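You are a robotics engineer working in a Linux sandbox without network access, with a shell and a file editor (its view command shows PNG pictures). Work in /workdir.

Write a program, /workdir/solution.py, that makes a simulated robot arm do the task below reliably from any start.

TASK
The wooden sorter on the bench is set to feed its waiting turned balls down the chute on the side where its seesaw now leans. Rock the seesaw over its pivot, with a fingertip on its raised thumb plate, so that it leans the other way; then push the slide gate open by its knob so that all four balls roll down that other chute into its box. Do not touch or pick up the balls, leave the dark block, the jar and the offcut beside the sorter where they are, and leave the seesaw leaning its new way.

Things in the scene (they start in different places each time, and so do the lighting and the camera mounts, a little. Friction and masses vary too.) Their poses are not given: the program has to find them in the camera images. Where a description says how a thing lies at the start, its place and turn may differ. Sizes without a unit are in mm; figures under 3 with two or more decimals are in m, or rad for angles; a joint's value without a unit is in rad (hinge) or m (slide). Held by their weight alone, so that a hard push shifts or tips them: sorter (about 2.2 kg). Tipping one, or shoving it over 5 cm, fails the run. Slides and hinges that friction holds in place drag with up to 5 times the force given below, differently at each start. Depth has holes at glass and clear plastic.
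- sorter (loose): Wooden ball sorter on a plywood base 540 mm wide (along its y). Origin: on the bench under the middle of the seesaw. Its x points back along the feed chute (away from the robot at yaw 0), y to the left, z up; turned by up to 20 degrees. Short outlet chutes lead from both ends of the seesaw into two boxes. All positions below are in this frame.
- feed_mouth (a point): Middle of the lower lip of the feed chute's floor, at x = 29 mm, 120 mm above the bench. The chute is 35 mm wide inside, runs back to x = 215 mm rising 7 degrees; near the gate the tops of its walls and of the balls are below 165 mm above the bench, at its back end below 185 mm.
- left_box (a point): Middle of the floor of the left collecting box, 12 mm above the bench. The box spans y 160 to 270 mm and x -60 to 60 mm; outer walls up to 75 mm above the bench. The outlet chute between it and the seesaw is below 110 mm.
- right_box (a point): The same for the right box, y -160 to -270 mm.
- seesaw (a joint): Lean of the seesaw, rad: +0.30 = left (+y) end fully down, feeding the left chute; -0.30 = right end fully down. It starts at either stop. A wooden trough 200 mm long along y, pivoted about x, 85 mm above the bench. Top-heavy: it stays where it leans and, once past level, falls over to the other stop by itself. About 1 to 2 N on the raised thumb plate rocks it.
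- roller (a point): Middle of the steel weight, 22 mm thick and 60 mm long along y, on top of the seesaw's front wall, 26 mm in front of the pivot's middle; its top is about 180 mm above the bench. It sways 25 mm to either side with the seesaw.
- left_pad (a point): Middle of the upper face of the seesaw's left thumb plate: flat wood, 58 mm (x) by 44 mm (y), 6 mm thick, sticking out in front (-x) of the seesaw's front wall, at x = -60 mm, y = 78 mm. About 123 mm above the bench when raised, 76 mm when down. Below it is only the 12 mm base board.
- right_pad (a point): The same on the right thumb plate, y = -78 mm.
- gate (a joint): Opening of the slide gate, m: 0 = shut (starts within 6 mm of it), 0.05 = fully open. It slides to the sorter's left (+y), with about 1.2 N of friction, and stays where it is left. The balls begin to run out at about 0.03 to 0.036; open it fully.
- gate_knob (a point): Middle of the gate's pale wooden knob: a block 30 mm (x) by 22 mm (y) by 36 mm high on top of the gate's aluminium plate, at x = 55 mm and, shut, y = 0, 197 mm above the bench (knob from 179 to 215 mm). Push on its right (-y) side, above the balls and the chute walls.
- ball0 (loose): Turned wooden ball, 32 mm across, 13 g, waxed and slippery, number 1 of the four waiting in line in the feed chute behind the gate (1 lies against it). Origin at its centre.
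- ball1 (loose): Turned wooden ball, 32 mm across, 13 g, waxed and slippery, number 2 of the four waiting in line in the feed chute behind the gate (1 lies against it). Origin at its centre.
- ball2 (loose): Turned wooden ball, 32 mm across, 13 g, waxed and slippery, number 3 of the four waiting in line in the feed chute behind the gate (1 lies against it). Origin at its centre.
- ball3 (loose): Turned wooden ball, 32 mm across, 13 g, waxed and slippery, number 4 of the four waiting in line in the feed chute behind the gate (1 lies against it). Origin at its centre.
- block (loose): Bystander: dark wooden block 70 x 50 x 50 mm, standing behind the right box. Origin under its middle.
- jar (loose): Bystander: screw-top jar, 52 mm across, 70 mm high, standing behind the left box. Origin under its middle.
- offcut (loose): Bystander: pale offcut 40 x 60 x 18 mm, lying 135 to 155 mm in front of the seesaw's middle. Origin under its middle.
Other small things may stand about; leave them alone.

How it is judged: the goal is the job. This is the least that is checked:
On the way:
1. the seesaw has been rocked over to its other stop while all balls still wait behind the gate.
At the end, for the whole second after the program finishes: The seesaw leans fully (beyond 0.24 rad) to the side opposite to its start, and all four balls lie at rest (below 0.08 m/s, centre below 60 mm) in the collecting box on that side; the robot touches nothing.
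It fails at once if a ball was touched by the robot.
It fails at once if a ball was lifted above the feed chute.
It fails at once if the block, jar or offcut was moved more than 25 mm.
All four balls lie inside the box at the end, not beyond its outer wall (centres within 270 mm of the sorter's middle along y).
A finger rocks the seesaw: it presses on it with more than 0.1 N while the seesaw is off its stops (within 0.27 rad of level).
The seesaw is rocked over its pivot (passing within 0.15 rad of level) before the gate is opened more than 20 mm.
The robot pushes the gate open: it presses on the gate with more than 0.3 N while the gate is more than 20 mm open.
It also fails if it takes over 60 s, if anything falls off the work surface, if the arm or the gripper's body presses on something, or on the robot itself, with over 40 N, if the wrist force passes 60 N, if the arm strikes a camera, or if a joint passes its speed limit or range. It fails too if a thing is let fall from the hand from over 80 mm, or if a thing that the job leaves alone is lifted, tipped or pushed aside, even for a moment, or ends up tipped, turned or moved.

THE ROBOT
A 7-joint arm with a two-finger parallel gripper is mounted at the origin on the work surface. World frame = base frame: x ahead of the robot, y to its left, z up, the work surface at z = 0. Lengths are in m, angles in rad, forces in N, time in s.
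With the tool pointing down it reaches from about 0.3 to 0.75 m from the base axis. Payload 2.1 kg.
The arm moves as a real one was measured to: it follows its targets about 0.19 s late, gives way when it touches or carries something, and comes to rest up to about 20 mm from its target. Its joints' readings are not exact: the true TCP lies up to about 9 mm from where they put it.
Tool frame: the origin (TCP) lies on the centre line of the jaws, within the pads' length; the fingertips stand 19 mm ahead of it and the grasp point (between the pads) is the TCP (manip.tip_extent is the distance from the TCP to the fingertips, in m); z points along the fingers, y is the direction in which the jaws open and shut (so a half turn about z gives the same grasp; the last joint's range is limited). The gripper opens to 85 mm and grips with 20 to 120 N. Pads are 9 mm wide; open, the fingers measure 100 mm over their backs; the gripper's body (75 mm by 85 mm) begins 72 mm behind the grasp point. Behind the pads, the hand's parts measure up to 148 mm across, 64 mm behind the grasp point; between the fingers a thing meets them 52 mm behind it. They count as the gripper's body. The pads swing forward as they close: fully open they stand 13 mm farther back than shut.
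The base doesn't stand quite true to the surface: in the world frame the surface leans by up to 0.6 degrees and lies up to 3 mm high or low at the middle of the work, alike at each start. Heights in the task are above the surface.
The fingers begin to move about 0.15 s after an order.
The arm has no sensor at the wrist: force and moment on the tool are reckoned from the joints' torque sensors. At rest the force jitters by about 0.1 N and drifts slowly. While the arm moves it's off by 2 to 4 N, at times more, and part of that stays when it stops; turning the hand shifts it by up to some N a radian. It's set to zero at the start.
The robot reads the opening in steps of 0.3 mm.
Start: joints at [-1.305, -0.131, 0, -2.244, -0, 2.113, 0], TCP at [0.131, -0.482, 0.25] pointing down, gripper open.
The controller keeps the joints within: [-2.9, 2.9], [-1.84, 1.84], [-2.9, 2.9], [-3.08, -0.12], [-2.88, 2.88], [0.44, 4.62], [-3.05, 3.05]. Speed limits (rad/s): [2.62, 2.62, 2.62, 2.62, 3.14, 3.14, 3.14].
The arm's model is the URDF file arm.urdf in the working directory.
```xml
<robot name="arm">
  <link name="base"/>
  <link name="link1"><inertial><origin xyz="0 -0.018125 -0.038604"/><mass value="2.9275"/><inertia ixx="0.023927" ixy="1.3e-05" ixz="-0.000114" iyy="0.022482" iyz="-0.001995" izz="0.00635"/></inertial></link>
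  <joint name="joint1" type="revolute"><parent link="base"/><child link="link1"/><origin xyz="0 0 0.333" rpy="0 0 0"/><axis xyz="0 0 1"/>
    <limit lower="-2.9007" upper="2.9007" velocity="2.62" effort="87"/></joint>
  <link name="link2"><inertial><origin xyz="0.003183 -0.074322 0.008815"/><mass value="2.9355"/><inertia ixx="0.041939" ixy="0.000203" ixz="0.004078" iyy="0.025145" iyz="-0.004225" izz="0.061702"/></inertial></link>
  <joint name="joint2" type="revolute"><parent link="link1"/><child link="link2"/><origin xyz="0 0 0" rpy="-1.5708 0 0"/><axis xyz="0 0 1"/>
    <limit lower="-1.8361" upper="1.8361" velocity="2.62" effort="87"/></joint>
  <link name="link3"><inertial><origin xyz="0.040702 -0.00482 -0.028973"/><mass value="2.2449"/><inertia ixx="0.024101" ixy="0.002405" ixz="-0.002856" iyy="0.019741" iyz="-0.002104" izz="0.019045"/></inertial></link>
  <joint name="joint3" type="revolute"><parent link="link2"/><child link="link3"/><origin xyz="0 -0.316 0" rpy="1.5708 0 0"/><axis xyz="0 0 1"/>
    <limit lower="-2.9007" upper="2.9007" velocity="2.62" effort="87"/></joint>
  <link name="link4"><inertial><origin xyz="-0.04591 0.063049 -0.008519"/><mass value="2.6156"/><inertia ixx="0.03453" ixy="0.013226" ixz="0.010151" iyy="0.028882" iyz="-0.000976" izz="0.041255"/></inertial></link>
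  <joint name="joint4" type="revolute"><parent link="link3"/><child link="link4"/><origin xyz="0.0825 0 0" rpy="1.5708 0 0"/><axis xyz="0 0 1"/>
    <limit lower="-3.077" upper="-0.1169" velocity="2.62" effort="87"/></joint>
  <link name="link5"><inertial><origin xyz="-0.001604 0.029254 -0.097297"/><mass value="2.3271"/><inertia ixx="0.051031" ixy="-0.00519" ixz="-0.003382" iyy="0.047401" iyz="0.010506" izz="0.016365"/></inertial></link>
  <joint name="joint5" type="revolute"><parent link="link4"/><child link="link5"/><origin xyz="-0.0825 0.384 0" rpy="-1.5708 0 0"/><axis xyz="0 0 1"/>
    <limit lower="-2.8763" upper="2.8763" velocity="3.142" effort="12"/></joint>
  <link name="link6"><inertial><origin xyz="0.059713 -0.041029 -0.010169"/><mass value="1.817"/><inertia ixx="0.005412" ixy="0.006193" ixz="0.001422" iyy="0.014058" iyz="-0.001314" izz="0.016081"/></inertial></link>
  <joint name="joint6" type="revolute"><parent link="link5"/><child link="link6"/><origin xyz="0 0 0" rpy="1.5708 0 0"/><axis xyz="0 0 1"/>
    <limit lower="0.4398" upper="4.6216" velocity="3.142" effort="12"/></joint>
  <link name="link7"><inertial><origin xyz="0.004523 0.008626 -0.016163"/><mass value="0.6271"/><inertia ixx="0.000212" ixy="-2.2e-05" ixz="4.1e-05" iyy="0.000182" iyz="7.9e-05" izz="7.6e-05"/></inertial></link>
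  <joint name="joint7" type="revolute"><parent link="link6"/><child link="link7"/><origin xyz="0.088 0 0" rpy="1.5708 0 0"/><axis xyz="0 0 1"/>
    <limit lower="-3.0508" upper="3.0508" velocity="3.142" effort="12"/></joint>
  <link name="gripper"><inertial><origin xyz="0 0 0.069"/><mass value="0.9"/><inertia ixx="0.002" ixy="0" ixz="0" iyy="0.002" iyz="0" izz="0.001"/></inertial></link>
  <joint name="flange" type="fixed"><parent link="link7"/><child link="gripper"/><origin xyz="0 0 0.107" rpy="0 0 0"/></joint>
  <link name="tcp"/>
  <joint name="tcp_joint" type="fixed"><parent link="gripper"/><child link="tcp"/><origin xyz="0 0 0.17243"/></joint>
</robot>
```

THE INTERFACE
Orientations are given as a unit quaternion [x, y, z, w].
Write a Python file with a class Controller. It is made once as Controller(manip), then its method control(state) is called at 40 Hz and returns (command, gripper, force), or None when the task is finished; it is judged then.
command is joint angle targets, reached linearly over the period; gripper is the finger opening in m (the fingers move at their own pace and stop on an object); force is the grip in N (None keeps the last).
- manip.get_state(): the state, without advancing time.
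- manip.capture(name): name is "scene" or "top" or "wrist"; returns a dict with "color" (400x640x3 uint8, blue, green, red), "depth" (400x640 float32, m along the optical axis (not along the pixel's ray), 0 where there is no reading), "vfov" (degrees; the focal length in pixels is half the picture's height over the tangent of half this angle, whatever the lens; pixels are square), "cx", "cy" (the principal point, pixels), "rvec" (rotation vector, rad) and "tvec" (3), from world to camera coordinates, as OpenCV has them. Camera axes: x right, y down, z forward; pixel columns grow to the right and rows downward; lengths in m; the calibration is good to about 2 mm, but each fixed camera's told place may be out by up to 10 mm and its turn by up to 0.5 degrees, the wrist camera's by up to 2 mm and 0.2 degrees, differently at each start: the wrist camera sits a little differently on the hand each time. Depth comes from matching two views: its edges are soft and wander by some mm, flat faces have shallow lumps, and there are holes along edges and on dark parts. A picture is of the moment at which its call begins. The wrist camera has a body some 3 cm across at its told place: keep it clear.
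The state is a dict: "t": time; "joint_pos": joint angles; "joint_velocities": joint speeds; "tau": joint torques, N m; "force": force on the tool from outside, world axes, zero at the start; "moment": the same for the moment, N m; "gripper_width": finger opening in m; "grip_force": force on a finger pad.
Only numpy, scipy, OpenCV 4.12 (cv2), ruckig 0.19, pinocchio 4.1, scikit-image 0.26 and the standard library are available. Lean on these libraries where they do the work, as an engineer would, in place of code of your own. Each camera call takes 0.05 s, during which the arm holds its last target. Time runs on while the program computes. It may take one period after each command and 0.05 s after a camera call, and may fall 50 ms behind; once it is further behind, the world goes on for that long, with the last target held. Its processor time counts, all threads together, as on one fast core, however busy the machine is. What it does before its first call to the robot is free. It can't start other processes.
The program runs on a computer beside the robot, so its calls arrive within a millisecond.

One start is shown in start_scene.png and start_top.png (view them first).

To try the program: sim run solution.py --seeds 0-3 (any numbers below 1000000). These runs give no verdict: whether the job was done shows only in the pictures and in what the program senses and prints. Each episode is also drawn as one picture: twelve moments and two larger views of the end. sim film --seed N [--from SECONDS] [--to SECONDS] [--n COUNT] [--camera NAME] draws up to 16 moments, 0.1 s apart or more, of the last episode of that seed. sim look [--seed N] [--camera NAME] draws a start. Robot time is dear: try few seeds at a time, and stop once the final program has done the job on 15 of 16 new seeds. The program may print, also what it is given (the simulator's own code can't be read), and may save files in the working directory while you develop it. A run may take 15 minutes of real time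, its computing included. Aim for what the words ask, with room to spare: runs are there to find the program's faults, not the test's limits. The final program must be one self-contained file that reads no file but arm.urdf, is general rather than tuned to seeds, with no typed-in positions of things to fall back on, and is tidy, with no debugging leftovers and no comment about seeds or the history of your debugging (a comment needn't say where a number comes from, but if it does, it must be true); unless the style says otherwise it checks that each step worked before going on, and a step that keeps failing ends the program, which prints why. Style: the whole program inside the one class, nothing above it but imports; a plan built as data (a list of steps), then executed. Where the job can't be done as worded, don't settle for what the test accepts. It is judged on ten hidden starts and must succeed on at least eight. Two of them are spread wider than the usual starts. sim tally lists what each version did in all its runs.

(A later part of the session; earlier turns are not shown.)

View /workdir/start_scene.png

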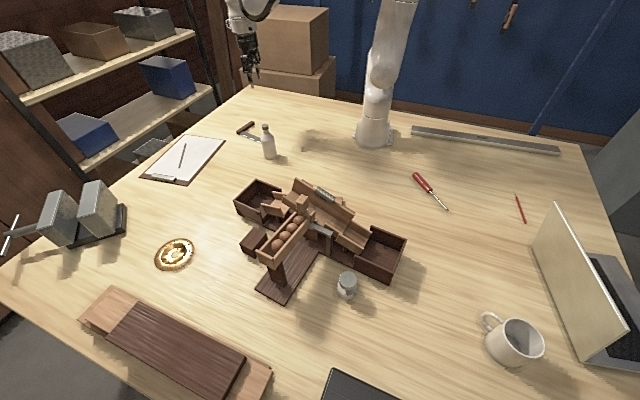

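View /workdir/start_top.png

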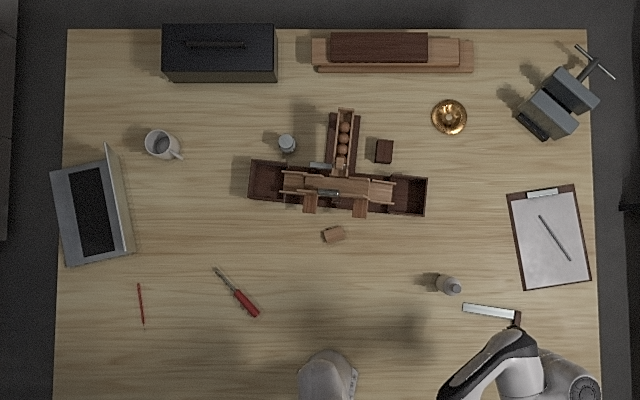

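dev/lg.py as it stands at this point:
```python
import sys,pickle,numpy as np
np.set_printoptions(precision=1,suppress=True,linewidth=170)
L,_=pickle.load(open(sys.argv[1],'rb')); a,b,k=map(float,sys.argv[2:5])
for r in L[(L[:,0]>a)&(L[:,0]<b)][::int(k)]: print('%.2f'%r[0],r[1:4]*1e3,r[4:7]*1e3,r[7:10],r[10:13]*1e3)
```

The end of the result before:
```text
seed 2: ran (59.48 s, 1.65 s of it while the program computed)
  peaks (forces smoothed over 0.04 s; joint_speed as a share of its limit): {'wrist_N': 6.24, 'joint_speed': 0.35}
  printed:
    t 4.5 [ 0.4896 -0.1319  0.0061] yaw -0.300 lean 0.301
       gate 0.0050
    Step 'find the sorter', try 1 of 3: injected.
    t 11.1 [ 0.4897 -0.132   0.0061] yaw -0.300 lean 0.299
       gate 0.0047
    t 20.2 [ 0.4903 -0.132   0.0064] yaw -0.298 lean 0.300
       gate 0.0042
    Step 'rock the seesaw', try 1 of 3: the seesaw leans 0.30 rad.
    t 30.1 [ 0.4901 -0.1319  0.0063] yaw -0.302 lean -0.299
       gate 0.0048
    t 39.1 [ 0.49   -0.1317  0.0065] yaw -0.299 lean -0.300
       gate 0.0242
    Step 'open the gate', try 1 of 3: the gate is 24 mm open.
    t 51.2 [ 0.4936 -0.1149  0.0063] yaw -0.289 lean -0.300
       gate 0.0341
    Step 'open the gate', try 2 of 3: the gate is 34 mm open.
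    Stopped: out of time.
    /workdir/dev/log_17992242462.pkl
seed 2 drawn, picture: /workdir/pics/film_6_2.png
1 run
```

```bash
cd /workdir/dev; python3 lg.py log_17992242462.pkl 32.5 37 6; echo; python3 lg.py log_17992242462.pkl 42 49 5; echo;  python3 lg.py log_17992242462.pkl 54 59 5; cd ..; sim film --seed 2 --from 43 --to 58 --n 12 --camera wrist
```

```text
32.51 [ 55.  -31.2 221.8] [ 58.5 -31.8 235.9] [-1.2 -0.1  0.4] [ 6.3 -4.   0.7]
32.66 [ 55.  -31.2 214.3] [ 59.6 -31.8 226.3] [-0.8 -0.1  0.3] [ 4.9 -3.4 -0.4]
32.81 [ 55.  -31.2 206.8] [ 58.9 -31.7 216.6] [-0.6  0.1  0.3] [ 3.4 -2.7 -0.6]
32.96 [ 55.  -31.2 199.3] [ 57.3 -31.5 208.3] [-0.9  0.4  0.7] [ 2.3 -2.3 -0.3]
33.11 [ 55.  -31.2 194.2] [ 55.8 -31.4 201.3] [-0.8  0.2  1.3] [ 1.9 -2.  -0. ]
33.26 [ 55.  -31.2 194. ] [ 54.6 -31.3 195.4] [-1.1 -0.5  0.8] [ 1.9 -2.  -0. ]
33.41 [ 55.  -31.2 194. ] [ 54.1 -31.2 192.9] [-1.2 -0.3  0.5] [ 2.1 -2.1  0.2]
33.56 [ 55.  -29.2 194. ] [ 54.2 -31.2 192.8] [-1.1 -0.1  0.8] [ 2.4 -2.2  0.6]
33.71 [ 55.  -26.2 194. ] [ 54.3 -30.4 192.8] [-1.  -0.8  1. ] [ 2.7 -2.3  1.1]
33.86 [ 55.  -23.2 194. ] [ 54.3 -28.2 192.9] [-1.1 -0.9  0.7] [ 3.  -2.   1.5]
34.01 [ 55.  -20.2 194. ] [ 54.3 -25.5 192.9] [-0.4 -1.2  0.2] [ 3.4 -1.7  1.9]
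34.16 [ 55.  -17.2 194. ] [ 54.3 -22.9 192.9] [-0.3 -1.2 -0.7] [ 3.8 -1.2  2.3]
34.31 [ 55.  -14.2 194. ] [ 54.3 -20.3 193. ] [ 0.1 -0.9 -0.7] [ 4.3 -0.6  2.7]
34.46 [ 55.  -11.2 194. ] [ 54.3 -17.5 193. ] [ 0.5 -1.  -0.5] [4.8 0.2 3.1]
34.61 [ 55.   -8.2 194. ] [ 54.3 -13.9 193. ] [-0.1 -0.7 -1. ] [5.3 0.9 3.5]
34.76 [ 55.   -5.2 194. ] [ 54.3 -12.9 193. ] [-0.6 -2.7 -0.6] [5.8 1.7 3.8]
34.91 [ 55.   -2.2 194. ] [ 54.3 -12.7 193.1] [-0.8 -4.9  0.1] [6.7 3.5 4.2]
35.06 [ 55.    0.8 194. ] [ 54.3 -12.4 193.1] [-1.7 -6.5  0.5] [7.8 6.4 4.5]
35.21 [ 55.    3.8 194. ] [ 54.3  -9.3 193.2] [-1.5 -5.9 -0. ] [9.1 9.7 4.8]
35.36 [ 55.    6.7 194. ] [ 54.1  -3.2 193.3] [ 1.2 -5.9 -2.2] [10.3 12.3  5. ]
35.51 [ 55.   7. 194.] [ 54.    3.1 193.3] [ 1.8 -6.  -3.2] [11.  13.6  5.3]
35.66 [ 55.   7. 194.] [ 54.    7.1 193.4] [ 1.9 -5.8 -3.2] [11.5 13.9  5.5]
35.81 [ 55.    4.9 194.4] [ 54.    8.2 193.4] [ 2.1 -5.6 -3. ] [11.8 13.5  5.7]
35.96 [ 55.   -2.2 195.9] [ 54.1   8.2 193.4] [ 1.9 -4.9 -3.3] [11.9 12.9  6. ]
36.11 [ 55.   -7.3 197. ] [ 54.2   7.8 193.6] [-0.  -0.8 -1.9] [11.7 11.1  6.5]
36.26 [ 55.   -7.6 197. ] [ 56.7   7.  196.1] [ 0.1  0.4 -1. ] [10.3  7.1  7.1]
36.41 [ 55.   -7.6 197. ] [ 58.6   4.  197.9] [-0.7  0.4 -0.8] [7.8 2.8 6.9]
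36.56 [ 55.   -7.6 197. ] [ 58.9   0.1 198. ] [-0.7  0.4 -1. ] [ 5.4 -0.1  6.6]
36.71 [ 55.   -7.6 198.3] [ 59.   -3.5 198. ] [-0.2  0.1 -0.2] [ 3.3 -1.6  6.2]
36.86 [ 55.   -7.6 209.5] [ 59.1  -6.3 197.9] [ 0.   0.4 -0.6] [ 1.6 -2.   5.9]

42.01 [ 55.  -11.8 229.3] [ 53.8 -12.2 246.5] [-0.3  0.7 -0.5] [-1.6  1.7  5. ]
42.13 [ 55.  -11.8 223.1] [ 51.5 -12.1 240.5] [-0.4  0.6  0.5] [-0.7  1.6  2.7]
42.26 [ 55.  -11.8 216.8] [ 50.5 -11.9 232.8] [-0.6  0.3  0.9] [0.6 1.2 0.7]
42.38 [ 55.  -11.8 210.6] [ 50.8 -11.6 224.2] [-0.1  0.7  1.6] [ 1.9  0.8 -0.8]
42.51 [ 55.  -11.8 204.3] [ 51.9 -11.3 215.5] [0.5 0.7 1.7] [ 3.   0.3 -1.4]
42.63 [ 55.  -11.8 198.1] [ 53.3 -11.1 207.5] [0.8 0.4 2. ] [ 3.6 -0.  -1.4]
42.76 [ 55.  -11.8 194.2] [ 54.5 -11.2 200.5] [0.1 0.1 1.3] [ 3.8 -0.3 -1. ]
42.88 [ 55.  -11.8 194. ] [ 55.2 -11.3 194.8] [-0.2 -0.4  1.2] [ 3.8 -0.5 -0.6]
43.01 [ 55.  -11.8 194. ] [ 55.5 -11.6 191.8] [-0.8 -0.5  1. ] [ 3.6 -0.5 -0.1]
43.13 [ 55.  -11.8 194. ] [ 55.6 -11.7 191.5] [-0.7 -0.6  1.2] [ 3.4 -0.5  0.6]
43.26 [ 55.  -11.8 194. ] [ 55.6 -11.8 191.5] [-0.7 -0.7  1.1] [ 3.2 -0.4  1.4]
43.38 [ 55.  -11.8 194. ] [ 55.6 -11.8 191.5] [-0.8 -0.8  1. ] [ 3.1 -0.3  2.2]
43.51 [ 55.  -11.8 194. ] [ 55.6 -11.8 191.5] [-0.6 -0.7  1.1] [ 2.9 -0.3  3. ]
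43.63 [ 55.  -11.8 194. ] [ 55.6 -11.8 191.5] [-0.6 -0.6  1.2] [ 2.7 -0.2  3.7]
43.76 [ 55.  -11.8 194. ] [ 55.6 -11.8 191.5] [-0.6 -0.7  1.2] [ 2.5 -0.1  4.5]
43.88 [ 55.  -11.8 194. ] [ 55.6 -11.7 191.5] [-0.7 -0.5  1.2] [ 2.3 -0.1  5.3]
44.01 [ 55.  -11.8 194. ] [ 55.6 -11.8 191.5] [-0.7 -0.6  1. ] [ 2.1 -0.   6. ]
44.13 [ 55.  -11.1 194. ] [ 55.6 -11.8 191.7] [-0.6 -0.7  1. ] [1.9 0.1 6.8]
44.26 [ 55.   -8.7 194. ] [ 55.8 -11.8 192.2] [-0.6 -0.5  0.7] [1.7 0.1 7.4]
44.38 [ 55.   -6.2 194. ] [ 56.  -11.6 193. ] [-0.7 -0.7  0.6] [1.5 0.4 7.8]
44.51 [ 55.   -3.7 194. ] [ 56.1 -10.3 193.7] [-0.6 -1.3  0.8] [1.4 1.2 8. ]
44.63 [ 55.   -1.2 194. ] [ 56.2  -8.  194.2] [-0.7 -0.4  0.4] [1.3 2.1 7.9]
44.76 [ 55.    1.3 194. ] [ 56.2  -5.2 194.4] [-0.8 -0.7  0.6] [1.2 3.  7.8]
44.88 [ 55.    3.8 194. ] [ 56.1  -2.5 194.5] [-1.3 -0.6  0.9] [1.1 3.9 7.7]
45.01 [ 55.    6.3 194. ] [ 56.    0.5 194.5] [-1.2 -1.1  1.1] [1.  4.6 7.5]
45.13 [ 55.    8.8 194. ] [ 55.8   3.6 194.5] [-1.   0.   0.7] [0.9 5.1 7.3]
45.26 [ 55.   11.3 194. ] [ 55.7   6.9 194.6] [-1.2 -0.4  0.8] [0.7 5.4 7.2]
45.38 [ 55.   13.8 194. ] [ 55.6   8.  194.6] [-0.9 -3.2  0.6] [0.6 5.7 7. ]
45.51 [ 55.   16.3 194. ] [ 55.6   8.1 194.6] [-1.  -3.5  0.5] [0.7 6.7 6.8]
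45.63 [ 55.   18.8 194. ] [ 55.6   8.3 194.6] [-1.  -5.6  0.7] [1.  8.5 6.6]
45.76 [ 55.   21.3 194. ] [ 55.6   9.4 194.6] [ 0.  -5.8 -0. ] [ 1.6 10.8  6.4]
45.88 [ 55.   23.8 194. ] [ 55.4  12.9 194.6] [ 0.4 -5.5 -1.2] [ 2.1 13.   6.2]
46.01 [ 55.   26.3 194. ] [ 55.1  18.  194.7] [ 0.3 -5.5 -1.5] [ 2.6 14.7  5.9]
46.13 [ 55.   28.8 194. ] [ 54.7  23.1 194.8] [ 0.4 -5.7 -1.6] [ 2.9 15.5  5.7]
46.26 [ 55.   31.3 194. ] [ 54.3  27.4 194.8] [ 0.7 -5.5 -1.7] [ 3.1 15.6  5.5]
46.38 [ 55.   33.8 194. ] [ 54.   31.  194.8] [ 0.6 -4.5 -1.7] [ 3.3 15.3  5.2]
46.51 [ 55.  35. 194.] [ 53.7  33.6 194.9] [ 0.8 -4.5 -1.6] [ 3.5 14.8  4.9]
46.63 [ 55.  35. 194.] [ 53.6  35.5 194.9] [ 0.5 -4.6 -2.5] [ 3.8 14.3  4.7]
46.76 [ 55.  35. 194.] [ 53.5  36.3 194.9] [ 0.3 -4.4 -2.2] [ 4.2 13.9  4.4]
46.88 [ 55.  35. 194.] [ 53.5  36.3 194.9] [ 0.3 -4.5 -2.1] [ 4.5 13.3  4.2]
47.01 [ 55.  35. 194.] [ 53.5  36.3 194.9] [ 0.4 -4.4 -1.8] [ 4.8 12.8  3.9]
47.13 [ 55.  35. 194.] [ 53.5  36.3 194.9] [ 0.2 -4.5 -1.6] [ 5.2 12.3  3.6]
47.26 [ 55.  35. 194.] [ 53.5  36.3 194.8] [ 0.1 -4.3 -1.3] [ 5.5 11.7  3.4]
47.38 [ 55.  35. 194.] [ 53.5  36.2 194.8] [ 0.2 -4.1 -1. ] [ 5.9 11.2  3.1]
47.51 [ 55.  35. 194.] [ 53.5  36.2 194.8] [-0.  -3.8 -0.9] [ 6.2 10.7  2.9]
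47.63 [ 55.  35. 194.] [ 53.5  36.2 194.8] [ 0.1 -3.6 -0.7] [ 6.6 10.2  2.6]
47.76 [ 55.  35. 194.] [ 53.5  36.2 194.8] [-0.2 -3.4 -0.5] [6.9 9.7 2.4]
47.88 [ 55.   32.9 194.5] [ 53.5  36.2 194.8] [-0.1 -3.1 -0.3] [7.3 9.2 2.2]
48.01 [ 55.   27.  195.7] [ 53.5  36.  194.8] [-0.2 -1.6 -0.3] [7.6 8.7 1.9]
48.13 [ 55.   22.  196.8] [ 53.5  35.6 194.8] [ 0.1  0.8 -0.7] [7.8 7.6 1.9]
48.26 [ 55.   21.2 197. ] [ 53.7  33.6 194.8] [ 0.5  1.2 -0.9] [7.5 5.3 2.2]
48.38 [ 55.   21.2 197. ] [ 54.1  29.9 194.7] [ 0.3  1.  -0.6] [6.9 2.4 2.9]
48.51 [ 55.   21.2 197. ] [ 54.3  27.2 194.7] [ 0.7  0.8 -0. ] [6.5 0.3 3.6]
48.63 [ 55.   21.2 197. ] [ 54.6  25.5 194.9] [ 0.7  0.8 -0.3] [ 6.2 -1.2  4.3]
48.76 [ 55.   21.2 197.7] [ 55.2  24.1 195.3] [ 0.8  1.1 -0.6] [ 5.9 -2.3  4.9]
48.88 [ 55.   21.2 204.3] [ 55.8  22.7 195.8] [ 0.2  1.1 -0.5] [ 5.5 -2.8  5.4]

54.02 [ 55.   -1.9 216.8] [ 52.9  -1.1 234.1] [-0.1  0.6  0.4] [2.8 3.8 0.2]
54.15 [ 55.   -1.9 210.6] [ 53.1  -0.7 224. ] [-0.9 -0.3  0.7] [ 3.4  3.3 -1.3]
54.27 [ 55.   -1.9 204.3] [ 53.6  -0.3 214.5] [-1.   0.6  0.5] [ 3.7  2.7 -1.7]
54.40 [ 55.   -1.9 198.1] [ 54.3  -0.  206.5] [0.  0.  0.5] [ 3.9  2.1 -1.4]
54.52 [ 55.   -1.9 194.2] [ 54.8  -0.  200. ] [-0.1  0.2  0.1] [ 3.8  1.5 -0.8]
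54.65 [ 55.   -1.9 194. ] [ 55.1  -0.4 194.8] [ 0.  -0.   0.3] [ 3.6  1.  -0.4]
54.77 [ 55.   -1.9 194. ] [ 55.1  -0.8 192.3] [-0.7 -0.3 -0.1] [3.5 0.6 0.1]
54.90 [ 55.   -1.9 194. ] [ 55.2  -1.2 192.1] [-0.5 -0.2  0.2] [3.4 0.4 0.7]
55.02 [ 55.   -1.6 194. ] [ 55.2  -1.4 192.1] [-0.7 -0.2  0.5] [3.2 0.2 1.3]
55.15 [ 55.    0.7 194. ] [ 55.2  -1.4 192.1] [-0.7 -0.4  0.4] [3.1 0.1 1.8]
55.27 [ 55.    3.2 194. ] [ 55.2  -1.4 192.1] [-0.7 -0.2  0.4] [3.  0.1 2.4]
55.40 [ 55.    5.7 194. ] [ 55.2  -1.4 192.1] [-0.8 -0.4  0.5] [3.2 0.8 3. ]
55.52 [ 55.    8.2 194. ] [ 55.1  -0.3 192.1] [-0.8 -0.8  0.1] [3.5 2.  3.6]
55.65 [ 55.   10.7 194. ] [ 55.    2.6 192.2] [-0.4 -0.7 -0.1] [3.8 3.3 4.2]
55.77 [ 55.   13.2 194. ] [ 54.7   6.7 192.2] [ 0.1 -0.8  0.2] [4.1 4.2 4.7]
55.90 [ 55.   15.7 194. ] [ 54.4  11.1 192.3] [ 0.2 -0.9  1.2] [4.4 4.6 5.3]
56.02 [ 55.   18.2 194. ] [ 54.1  14.8 192.3] [-0.3 -0.8  0.3] [4.6 4.5 5.8]
56.15 [ 55.   20.7 194. ] [ 53.8  17.7 192.3] [-0.6 -0.9  0.5] [4.8 4.1 6.3]
56.27 [ 55.   23.2 194. ] [ 53.9  18.3 192.4] [-0.8 -3.1  0.4] [5.2 4.  6.8]
56.40 [ 55.   25.7 194. ] [ 53.9  18.4 192.5] [-0.9 -3.6  0.2] [5.7 4.6 7.3]
56.52 [ 55.   28.2 194. ] [ 53.9  18.5 192.5] [-1.2 -5.  -0.2] [6.5 5.9 7.8]
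56.65 [ 55.   30.7 194. ] [ 53.9  18.8 192.5] [-1.1 -5.7 -0.5] [7.4 7.9 8.3]
56.77 [ 55.   33.2 194. ] [ 53.7  21.  192.6] [ 0.6 -6.6 -2.8] [ 8.5 10.2  8.7]
56.90 [ 55.  35. 194.] [ 53.4  25.3 192.7] [ 0.2 -6.1 -3.6] [ 9.6 12.3  9.1]
57.02 [ 55.  35. 194.] [ 53.   30.8 193. ] [ 0.1 -5.4 -3.8] [10.5 13.5  9.4]
57.15 [ 55.  35. 194.] [ 52.7  35.5 193.2] [-0.2 -4.3 -3.8] [11.3 13.6  9.7]
57.27 [ 55.  35. 194.] [ 52.7  37.7 193.2] [-0.4 -5.3 -3.5] [11.8 12.8 10. ]
57.40 [ 55.  35. 194.] [ 52.8  37.9 193.2] [-1.3 -5.3 -3.1] [12.2 11.7 10.2]
57.52 [ 55.  35. 194.] [ 52.8  37.9 193.2] [-1.5 -5.3 -3.3] [12.6 10.7 10.5]
57.65 [ 55.  35. 194.] [ 52.8  37.9 193.3] [-2.1 -5.  -3. ] [13.   9.6 10.7]
57.77 [ 55.  35. 194.] [ 53.4  37.9 193.8] [-1.9 -4.  -2.8] [13.3  8.6 10.9]
57.90 [ 55.  35. 194.] [ 54.6  37.9 194.9] [-1.8 -3.6 -1.9] [13.3  7.6 10.8]
58.02 [ 55.  35. 194.] [ 55.8  37.9 196. ] [-2.6 -3.4 -1.9] [13.   6.9 10.4]
picture: /workdir/pics/part_0_2.png
```

View /workdir/pics/part_0_2.png

View /workdir/pics/film_6_2.png

```bash
cd /workdir; sim tally
```

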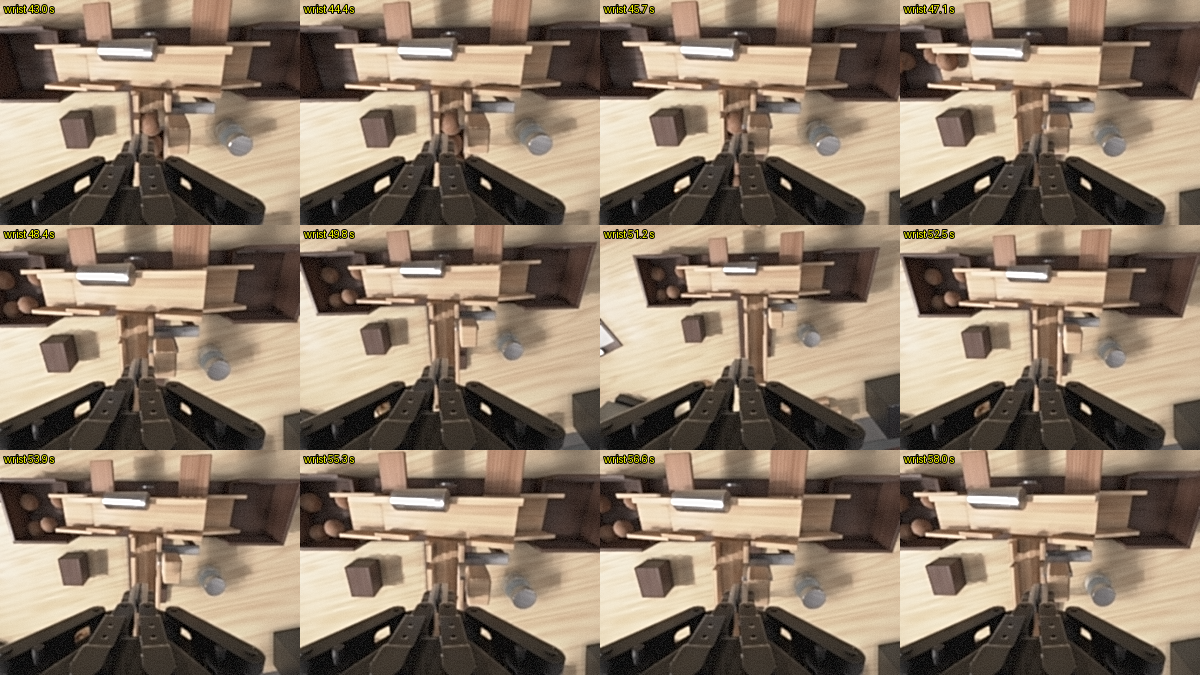

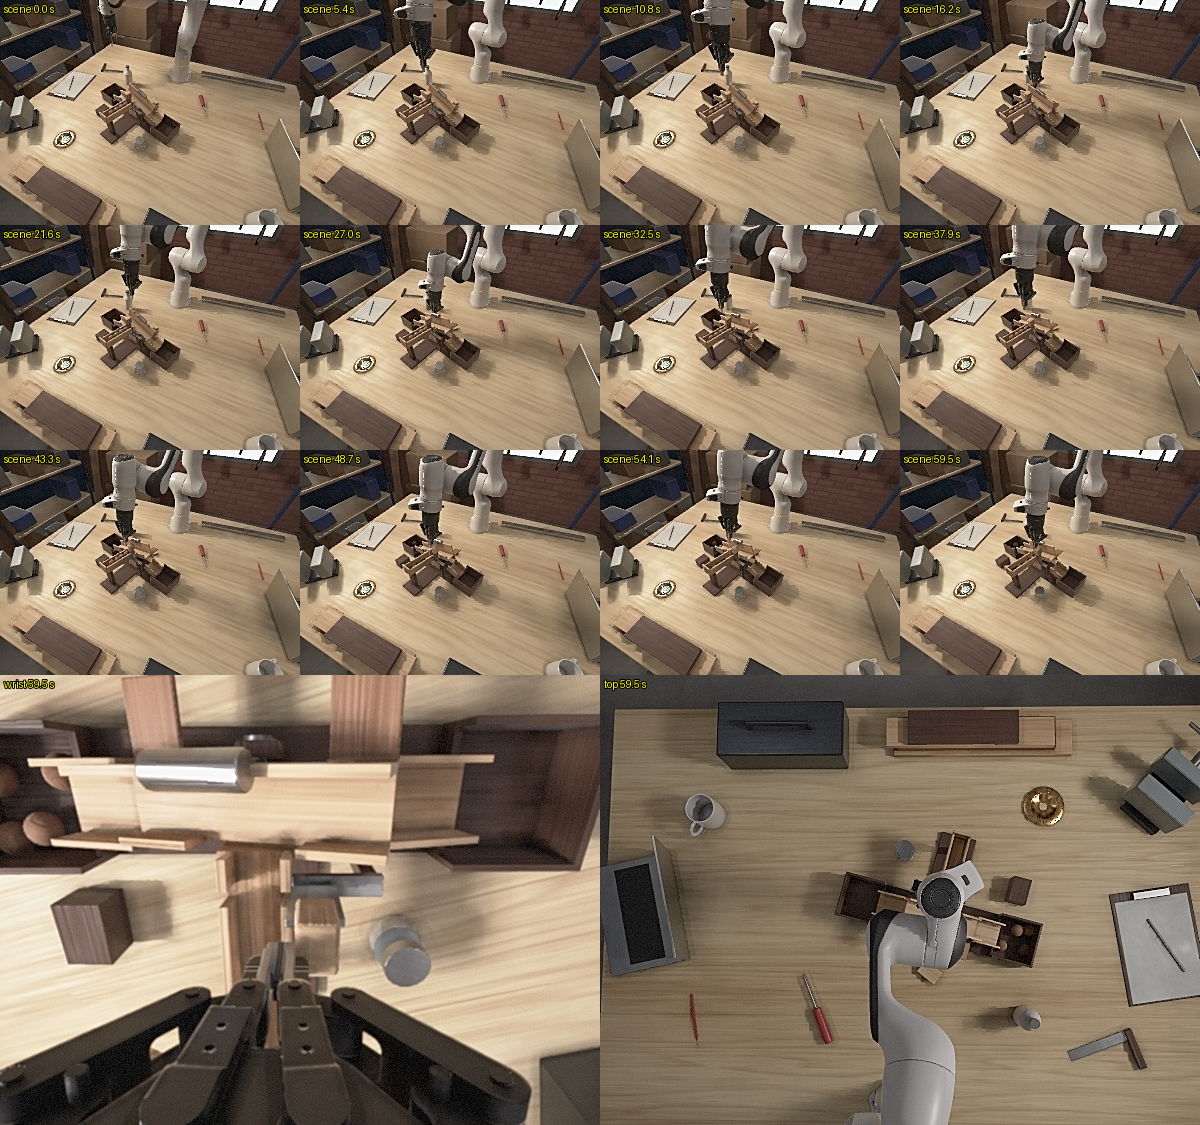

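```text
version 1, dev/probe0.py: 1 runs, on seeds 0; peak wrist force 0 N, highest fall 0 mm, largest shift of a thing to be left alone 0 mm
version 2, dev/probe1.py: 1 runs, on seeds 0; peak wrist force 1 N, highest fall 0 mm, largest shift of a thing to be left alone 0 mm
version 3, dev/logged.py: 2 runs, on seeds 0-1; peak wrist force 7 N, highest fall 23 mm, largest shift of a thing to be left alone 0 mm
version 4, dev/faults.py: 1 runs, on seeds 2; peak wrist force 0 N, highest fall 0 mm, largest shift of a thing to be left alone 0 mm
version 5, dev/faults.py: 1 runs, on seeds 2; peak wrist force 6 N, highest fall 20 mm, largest shift of a thing to be left alone 0 mm
The program as it stands hasn't run.
```

```bash
cd /workdir; cat solution.py dev/tail.py > dev/exp.py; cat >> dev/exp.py <<'E'
    floor=-1
    def servo(s):
        s.trim[2]=max(s.trim[2],s.floor); return super().servo()
    def open_gate(s, attempt):
        reach=.018; x,z=s.KNOB_X,s.PUSH_Z; start=s.gate-reach-.018
        yield from s.move((x,start,s.CLEAR_Z),s.FAST); yield from s.settle()
        yield from s.move((x,start,z+.002),s.SLOW); yield from s.settle()
        yield from s.move((x,s.gate-reach+.004,z+.002),s.CREEP)
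        s.floor=s.trim[2]-.010
        yield from s.move((x,s.gate-reach+.004,.183),s.CREEP); yield from s.wait(.4)
        yield from s.move((x,.032+.010,.183),s.CREEP); yield from s.wait(1.2)
        s.floor=-1
        yield from s.move((x,s.tip_position()[1]-.015,z+.003),s.SLOW); yield from s.wait(.4)
        yield from s.rise()
E
sim run dev/exp.py --seeds 2 | tee dev/out; python3 dev/lg.py $(grep -o '/workdir/dev/log.*pkl' dev/out) 16.5 26 5
```

```text
seed 2: ran (31.87 s, 0.97 s of it while the program computed)
  peaks (forces smoothed over 0.04 s; joint_speed as a share of its limit): {'wrist_N': 14.7, 'joint_speed': 0.35}
  printed:
    t 4.5 [ 0.4896 -0.1319  0.0061] yaw -0.300 lean 0.301
       gate 0.0050
    t 14.2 [ 0.4898 -0.1319  0.0064] yaw -0.300 lean -0.299
       gate 0.0039
    t 27.4 [ 0.4936 -0.1233  0.0065] yaw -0.294 lean -0.299
       gate 0.0488
    t 29.6 [ 0.4926 -0.1252  0.0054] yaw -0.292 lean -0.300
       balls [[-40.0, -224.0], [-6.0, -248.0], [-4.0, -178.0], [36.0, -228.0]]
    t 30.2 [ 0.493  -0.1251  0.0054] yaw -0.293 lean -0.299
       balls [[-40.0, -224.0], [36.0, -230.0], [-6.0, -248.0], [-6.0, -180.0]]
    Done: seesaw at -0.30 rad, gate 49 mm open, all balls at rest in the right box.
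    /workdir/dev/log_17992243663.pkl
seed 2 drawn, picture: /workdir/pics/film_7_2.png
1 run
16.52 [ 55.  -32.1 226.8] [ 56.7 -32.6 241.3] [-0.1  1.3  1.3] [ 7.  -4.   1.8]
16.65 [ 55.  -32.1 220.6] [ 58.8 -32.6 234.4] [-0.4  1.4  1.3] [ 6.2 -3.6  0.5]
16.77 [ 55.  -32.1 214.3] [ 59.6 -32.5 226.2] [-0.3  0.4  0.5] [ 4.9 -3.1 -0.4]
16.90 [ 55.  -32.1 208.1] [ 59.1 -32.4 218.1] [-0.4 -0.2  0.9] [ 3.7 -2.6 -0.6]
17.02 [ 55.  -32.1 201.8] [ 57.8 -32.3 210.9] [ 0.   0.1 -0.5] [ 2.7 -2.2 -0.5]
17.15 [ 55.  -32.1 196.7] [ 56.5 -32.1 204.7] [-0.6  0.2 -0.4] [ 2.1 -1.9 -0.2]
17.27 [ 55.  -32.1 196. ] [ 55.3 -32.1 199.3] [-0.3  0.1 -0.6] [ 1.9 -1.8 -0. ]
17.40 [ 55.  -32.1 196. ] [ 54.4 -32.  195.6] [-0.7  0.2 -0.6] [ 2.  -1.9  0. ]
17.52 [ 55. -32. 196.] [ 54.2 -32.  194.8] [-0.4  0.2 -0.9] [ 2.2 -2.   0.4]
17.65 [ 55. -30. 196.] [ 54.3 -32.  194.8] [-0.2  0.1 -0.8] [ 2.4 -2.   0.8]
17.77 [ 55.  -27.5 196. ] [ 54.3 -31.5 194.8] [-0.4 -0.1 -0.6] [ 2.6 -2.1  1.1]
17.90 [ 55. -25. 196.] [ 54.3 -29.8 194.8] [-0.8 -0.1 -0.9] [ 2.9 -2.   1.5]
18.02 [ 55.  -22.5 196. ] [ 54.4 -27.6 194.9] [-0.3 -0.4 -0.8] [ 3.1 -1.7  1.8]
18.15 [ 55. -20. 196.] [ 54.4 -25.4 194.9] [-0.4 -0.1 -0.6] [ 3.5 -1.4  2.2]
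18.27 [ 55.  -17.5 196. ] [ 54.4 -23.2 194.9] [-0.1  0.4  0.2] [ 3.8 -1.   2.5]
18.40 [ 55. -15. 196.] [ 54.4 -21.1 194.9] [-0.5  0.5  0.1] [ 4.1 -0.4  2.9]
18.52 [ 55.  -12.5 196. ] [ 54.4 -18.8 195. ] [-0.8  0.4  0.1] [4.5 0.2 3.2]
18.65 [ 55.  -10.2 196. ] [ 54.4 -16.  195. ] [-0.6  0.4  0. ] [4.9 0.9 3.5]
18.77 [ 55.  -10.1 195.9] [ 54.3 -12.8 195. ] [-0.7 -2.9 -0.4] [5.3 1.3 3.8]
18.90 [ 55.  -10.1 193.9] [ 54.3 -13.  195. ] [-0.9 -0.7  0.2] [5.7 2.  4.1]
19.02 [ 55.  -10.1 191.4] [ 54.3 -13.  195. ] [-1.  -1.   0.3] [6.2 2.8 4.3]
19.15 [ 55.  -10.1 188.9] [ 54.4 -12.9 195. ] [-1.3 -1.3  0.4] [6.6 3.6 4. ]
19.27 [ 55.  -10.1 186.4] [ 54.4 -12.9 195. ] [-2.2 -1.8  1.9] [7.1 4.4 2.8]
19.40 [ 55.  -10.1 183.9] [ 54.7 -12.8 194.6] [-2.1 -2.1  2.5] [7.5 5.2 1. ]
19.52 [ 55.  -10.1 183. ] [ 55.9 -12.8 192.7] [-1.9 -2.   2.9] [ 7.7  6.  -1.3]
19.65 [ 55.  -10.1 183. ] [ 56.6 -12.7 191.5] [-5.9 -2.6  9.2] [ 7.5  6.9 -3.7]
19.77 [ 55.  -10.1 183. ] [ 56.5 -12.7 191.4] [-5.8 -3.   9.6] [ 7.4  7.8 -6.4]
19.90 [ 55.  -10.1 183. ] [ 56.6 -12.6 191.4] [-6.8 -3.4 11.3] [ 7.2  8.6 -6.8]
20.02 [ 55.   -9.4 183. ] [ 56.6 -12.6 191.3] [-7.1 -3.7 12.2] [ 7.   9.5 -6.8]
20.15 [ 55.  -7. 183.] [ 56.6 -12.5 191.3] [-7.2 -4.3 12. ] [ 6.8 10.4 -6.8]
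20.27 [ 55.   -4.5 183. ] [ 56.6 -11.4 191.4] [-7.1 -4.4 11.9] [ 6.6 11.3 -6.8]
20.40 [ 55.  -2. 183.] [ 56.6  -8.6 191.4] [-6.6 -4.7 11.6] [ 6.4 12.2 -6.8]
20.52 [ 55.    0.5 183. ] [ 56.5  -5.1 191.4] [-6.2 -5.1 11.3] [ 6.2 13.  -6.8]
20.65 [ 55.   3. 183.] [ 56.5  -1.6 191.4] [-5.9 -4.9 11.2] [ 5.8 13.3 -6.8]
20.77 [ 55.    5.5 183. ] [ 56.5   1.5 191.5] [-5.8 -5.  11.3] [ 5.5 13.5 -6.9]
20.90 [ 55.   8. 183.] [ 56.4   4.2 191.5] [-5.6 -5.5 11.5] [ 5.  13.6 -6.9]
21.02 [ 55.   10.5 183. ] [ 56.4   6.7 191.5] [-5.4 -4.4 11.2] [ 4.6 13.6 -6.9]
21.15 [ 55.  13. 183.] [ 56.4   9.1 191.5] [-5.2 -4.6 11. ] [ 4.3 13.7 -6.9]
21.27 [ 55.   15.5 183. ] [ 56.4  11.6 191.5] [-5.4 -4.5 11.1] [ 3.9 13.7 -6.9]
21.40 [ 55.  18. 183.] [ 56.3  14.1 191.6] [-4.8 -4.6 10.6] [ 3.5 13.8 -6.9]
21.52 [ 55.   20.5 183. ] [ 56.3  16.6 191.6] [-4.7 -4.7 10.9] [ 3.1 13.9 -6.9]
21.65 [ 55.  23. 183.] [ 56.3  19.  191.6] [-4.1 -5.  10.9] [ 2.8 13.9 -6.9]
21.77 [ 55.   25.5 183. ] [ 56.3  21.5 191.7] [-3.8 -4.9 10.8] [ 2.5 14.  -6.9]
21.90 [ 55.  28. 183.] [ 56.2  24.  191.7] [-3.1 -5.5 10.3] [ 2.1 14.1 -6.9]
22.02 [ 55.   30.5 183. ] [ 56.2  26.5 191.7] [-2.4 -6.2 10.2] [ 1.8 14.2 -6.9]
22.15 [ 55.  33. 183.] [ 56.2  29.  191.7] [-2.1 -5.5 10.1] [ 1.5 14.3 -6.9]
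22.27 [ 55.   35.5 183. ] [ 56.1  31.5 191.8] [-1.6 -5.2 10.3] [ 1.2 14.3 -6.9]
22.40 [ 55.  38. 183.] [ 56.1  33.8 191.8] [-1.  -8.6  9.8] [ 0.9 14.4 -6.9]
22.52 [ 55.   40.5 183. ] [ 56.1  33.7 191.8] [-1.6 -8.  10.2] [ 0.8 15.  -6.9]
22.65 [ 55.  42. 183.] [ 56.2  33.8 191.8] [-1.9 -9.2 10.3] [ 0.9 16.4 -6.9]
22.77 [ 55.  42. 183.] [ 56.2  34.8 191.9] [ 0.  -9.2  8.7] [ 1.1 18.3 -6.9]
22.90 [ 55.  42. 183.] [ 56.3  37.3 192. ] [ 0.3 -8.4  8.6] [ 1.3 20.1 -6.9]
23.02 [ 55.  42. 183.] [ 56.3  40.1 192. ] [ 0.5 -7.9  8.7] [ 1.2 21.1 -6.9]
23.15 [ 55.  42. 183.] [ 56.2  42.3 192. ] [ 0.3 -8.4  9.2] [ 0.9 21.3 -6.9]
23.27 [ 55.  42. 183.] [ 56.2  43.4 192. ] [ 0.2 -8.2  9.3] [ 0.5 21.  -6.9]
23.40 [ 55.  42. 183.] [ 56.2  43.5 192. ] [ 0.  -8.   9.5] [ 0.1 20.6 -6.9]
23.52 [ 55.  42. 183.] [ 56.2  43.5 192. ] [-0.1 -8.   9.9] [-0.4 20.2 -6.9]
23.65 [ 55.  42. 183.] [ 56.2  43.5 192. ] [-0.2 -7.6 10.2] [-0.8 19.8 -6.9]
23.77 [ 55.  42. 183.] [ 56.2  43.5 192. ] [-0.3 -7.5 10.4] [-1.3 19.5 -6.9]
23.90 [ 55.  42. 183.] [ 56.2  43.5 192. ] [-0.6 -7.4 10.7] [-1.7 19.1 -7.4]
24.02 [ 55.   40.5 184.6] [ 56.2  43.5 191.9] [-1.1 -7.2 11.6] [ -2.2  18.7 -10.2]
24.15 [ 55.   36.3 188.9] [ 56.2  43.4 191.9] [-1.4 -6.1 12.6] [ -2.7  18.4 -13. ]
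24.27 [ 55.   32.  193.4] [ 56.2  43.2 191.9] [-0.8 -3.9 11.6] [ -3.3  17.6 -15.3]
24.40 [ 55.   28.8 196.7] [ 56.1  42.9 192. ] [-0.2 -1.7 10. ] [ -4.2  15.7 -16.2]
24.52 [ 55.   28.5 197. ] [ 56.   42.6 192.1] [ 0.6 -0.1  7.9] [ -5.5  12.6 -15.8]
24.65 [ 55.   28.5 197. ] [ 55.5  41.1 191.2] [1.6 0.  6.8] [ -6.9   8.8 -14.2]
24.77 [ 55.   28.5 197. ] [ 53.5  37.7 188.6] [0.2 0.  2. ] [ -7.8   5.6 -12. ]
24.90 [ 55.   28.5 197. ] [ 48.4  33.8 183. ] [ 0.7 -0.6  1.3] [-7.1  3.2 -8.2]
25.02 [ 55.   28.5 198.3] [ 47.3  31.2 181.7] [ 0.9 -0.4  1. ] [-5.2  1.4 -3.4]
25.15 [ 55.   28.5 206.7] [ 47.8  29.3 182.8] [ 0.6  0.1 -0.2] [-3.2  0.4  1.2]
25.27 [ 55.   28.5 222.6] [ 51.1  28.3 188.4] [-0.2 -0.1 -1.8] [-1.6 -0.1  5.3]
25.40 [ 55.   28.5 238.8] [ 54.8  27.6 201.4] [-0.4 -0.4 -1.8] [-1.2 -0.   8.9]
25.52 [ 55.   28.5 248.2] [ 57.2  27.  221.5] [ 0.  -0.3  0.6] [-1.5  0.5 11.9]
25.65 [ 55.   28.5 250. ] [ 58.2  26.4 242.4] [-0.  -0.4  0.7] [-2.2  1.3 13.2]
25.77 [ 55.   28.5 250. ] [ 57.7  26.1 255.7] [-0.2 -0.1  0.8] [-2.9  2.3 12.1]
25.90 [ 55.   28.5 250. ] [ 56.9  26.  259.2] [ 0.3 -0.1  0.1] [-3.3  3.2  9.5]
```

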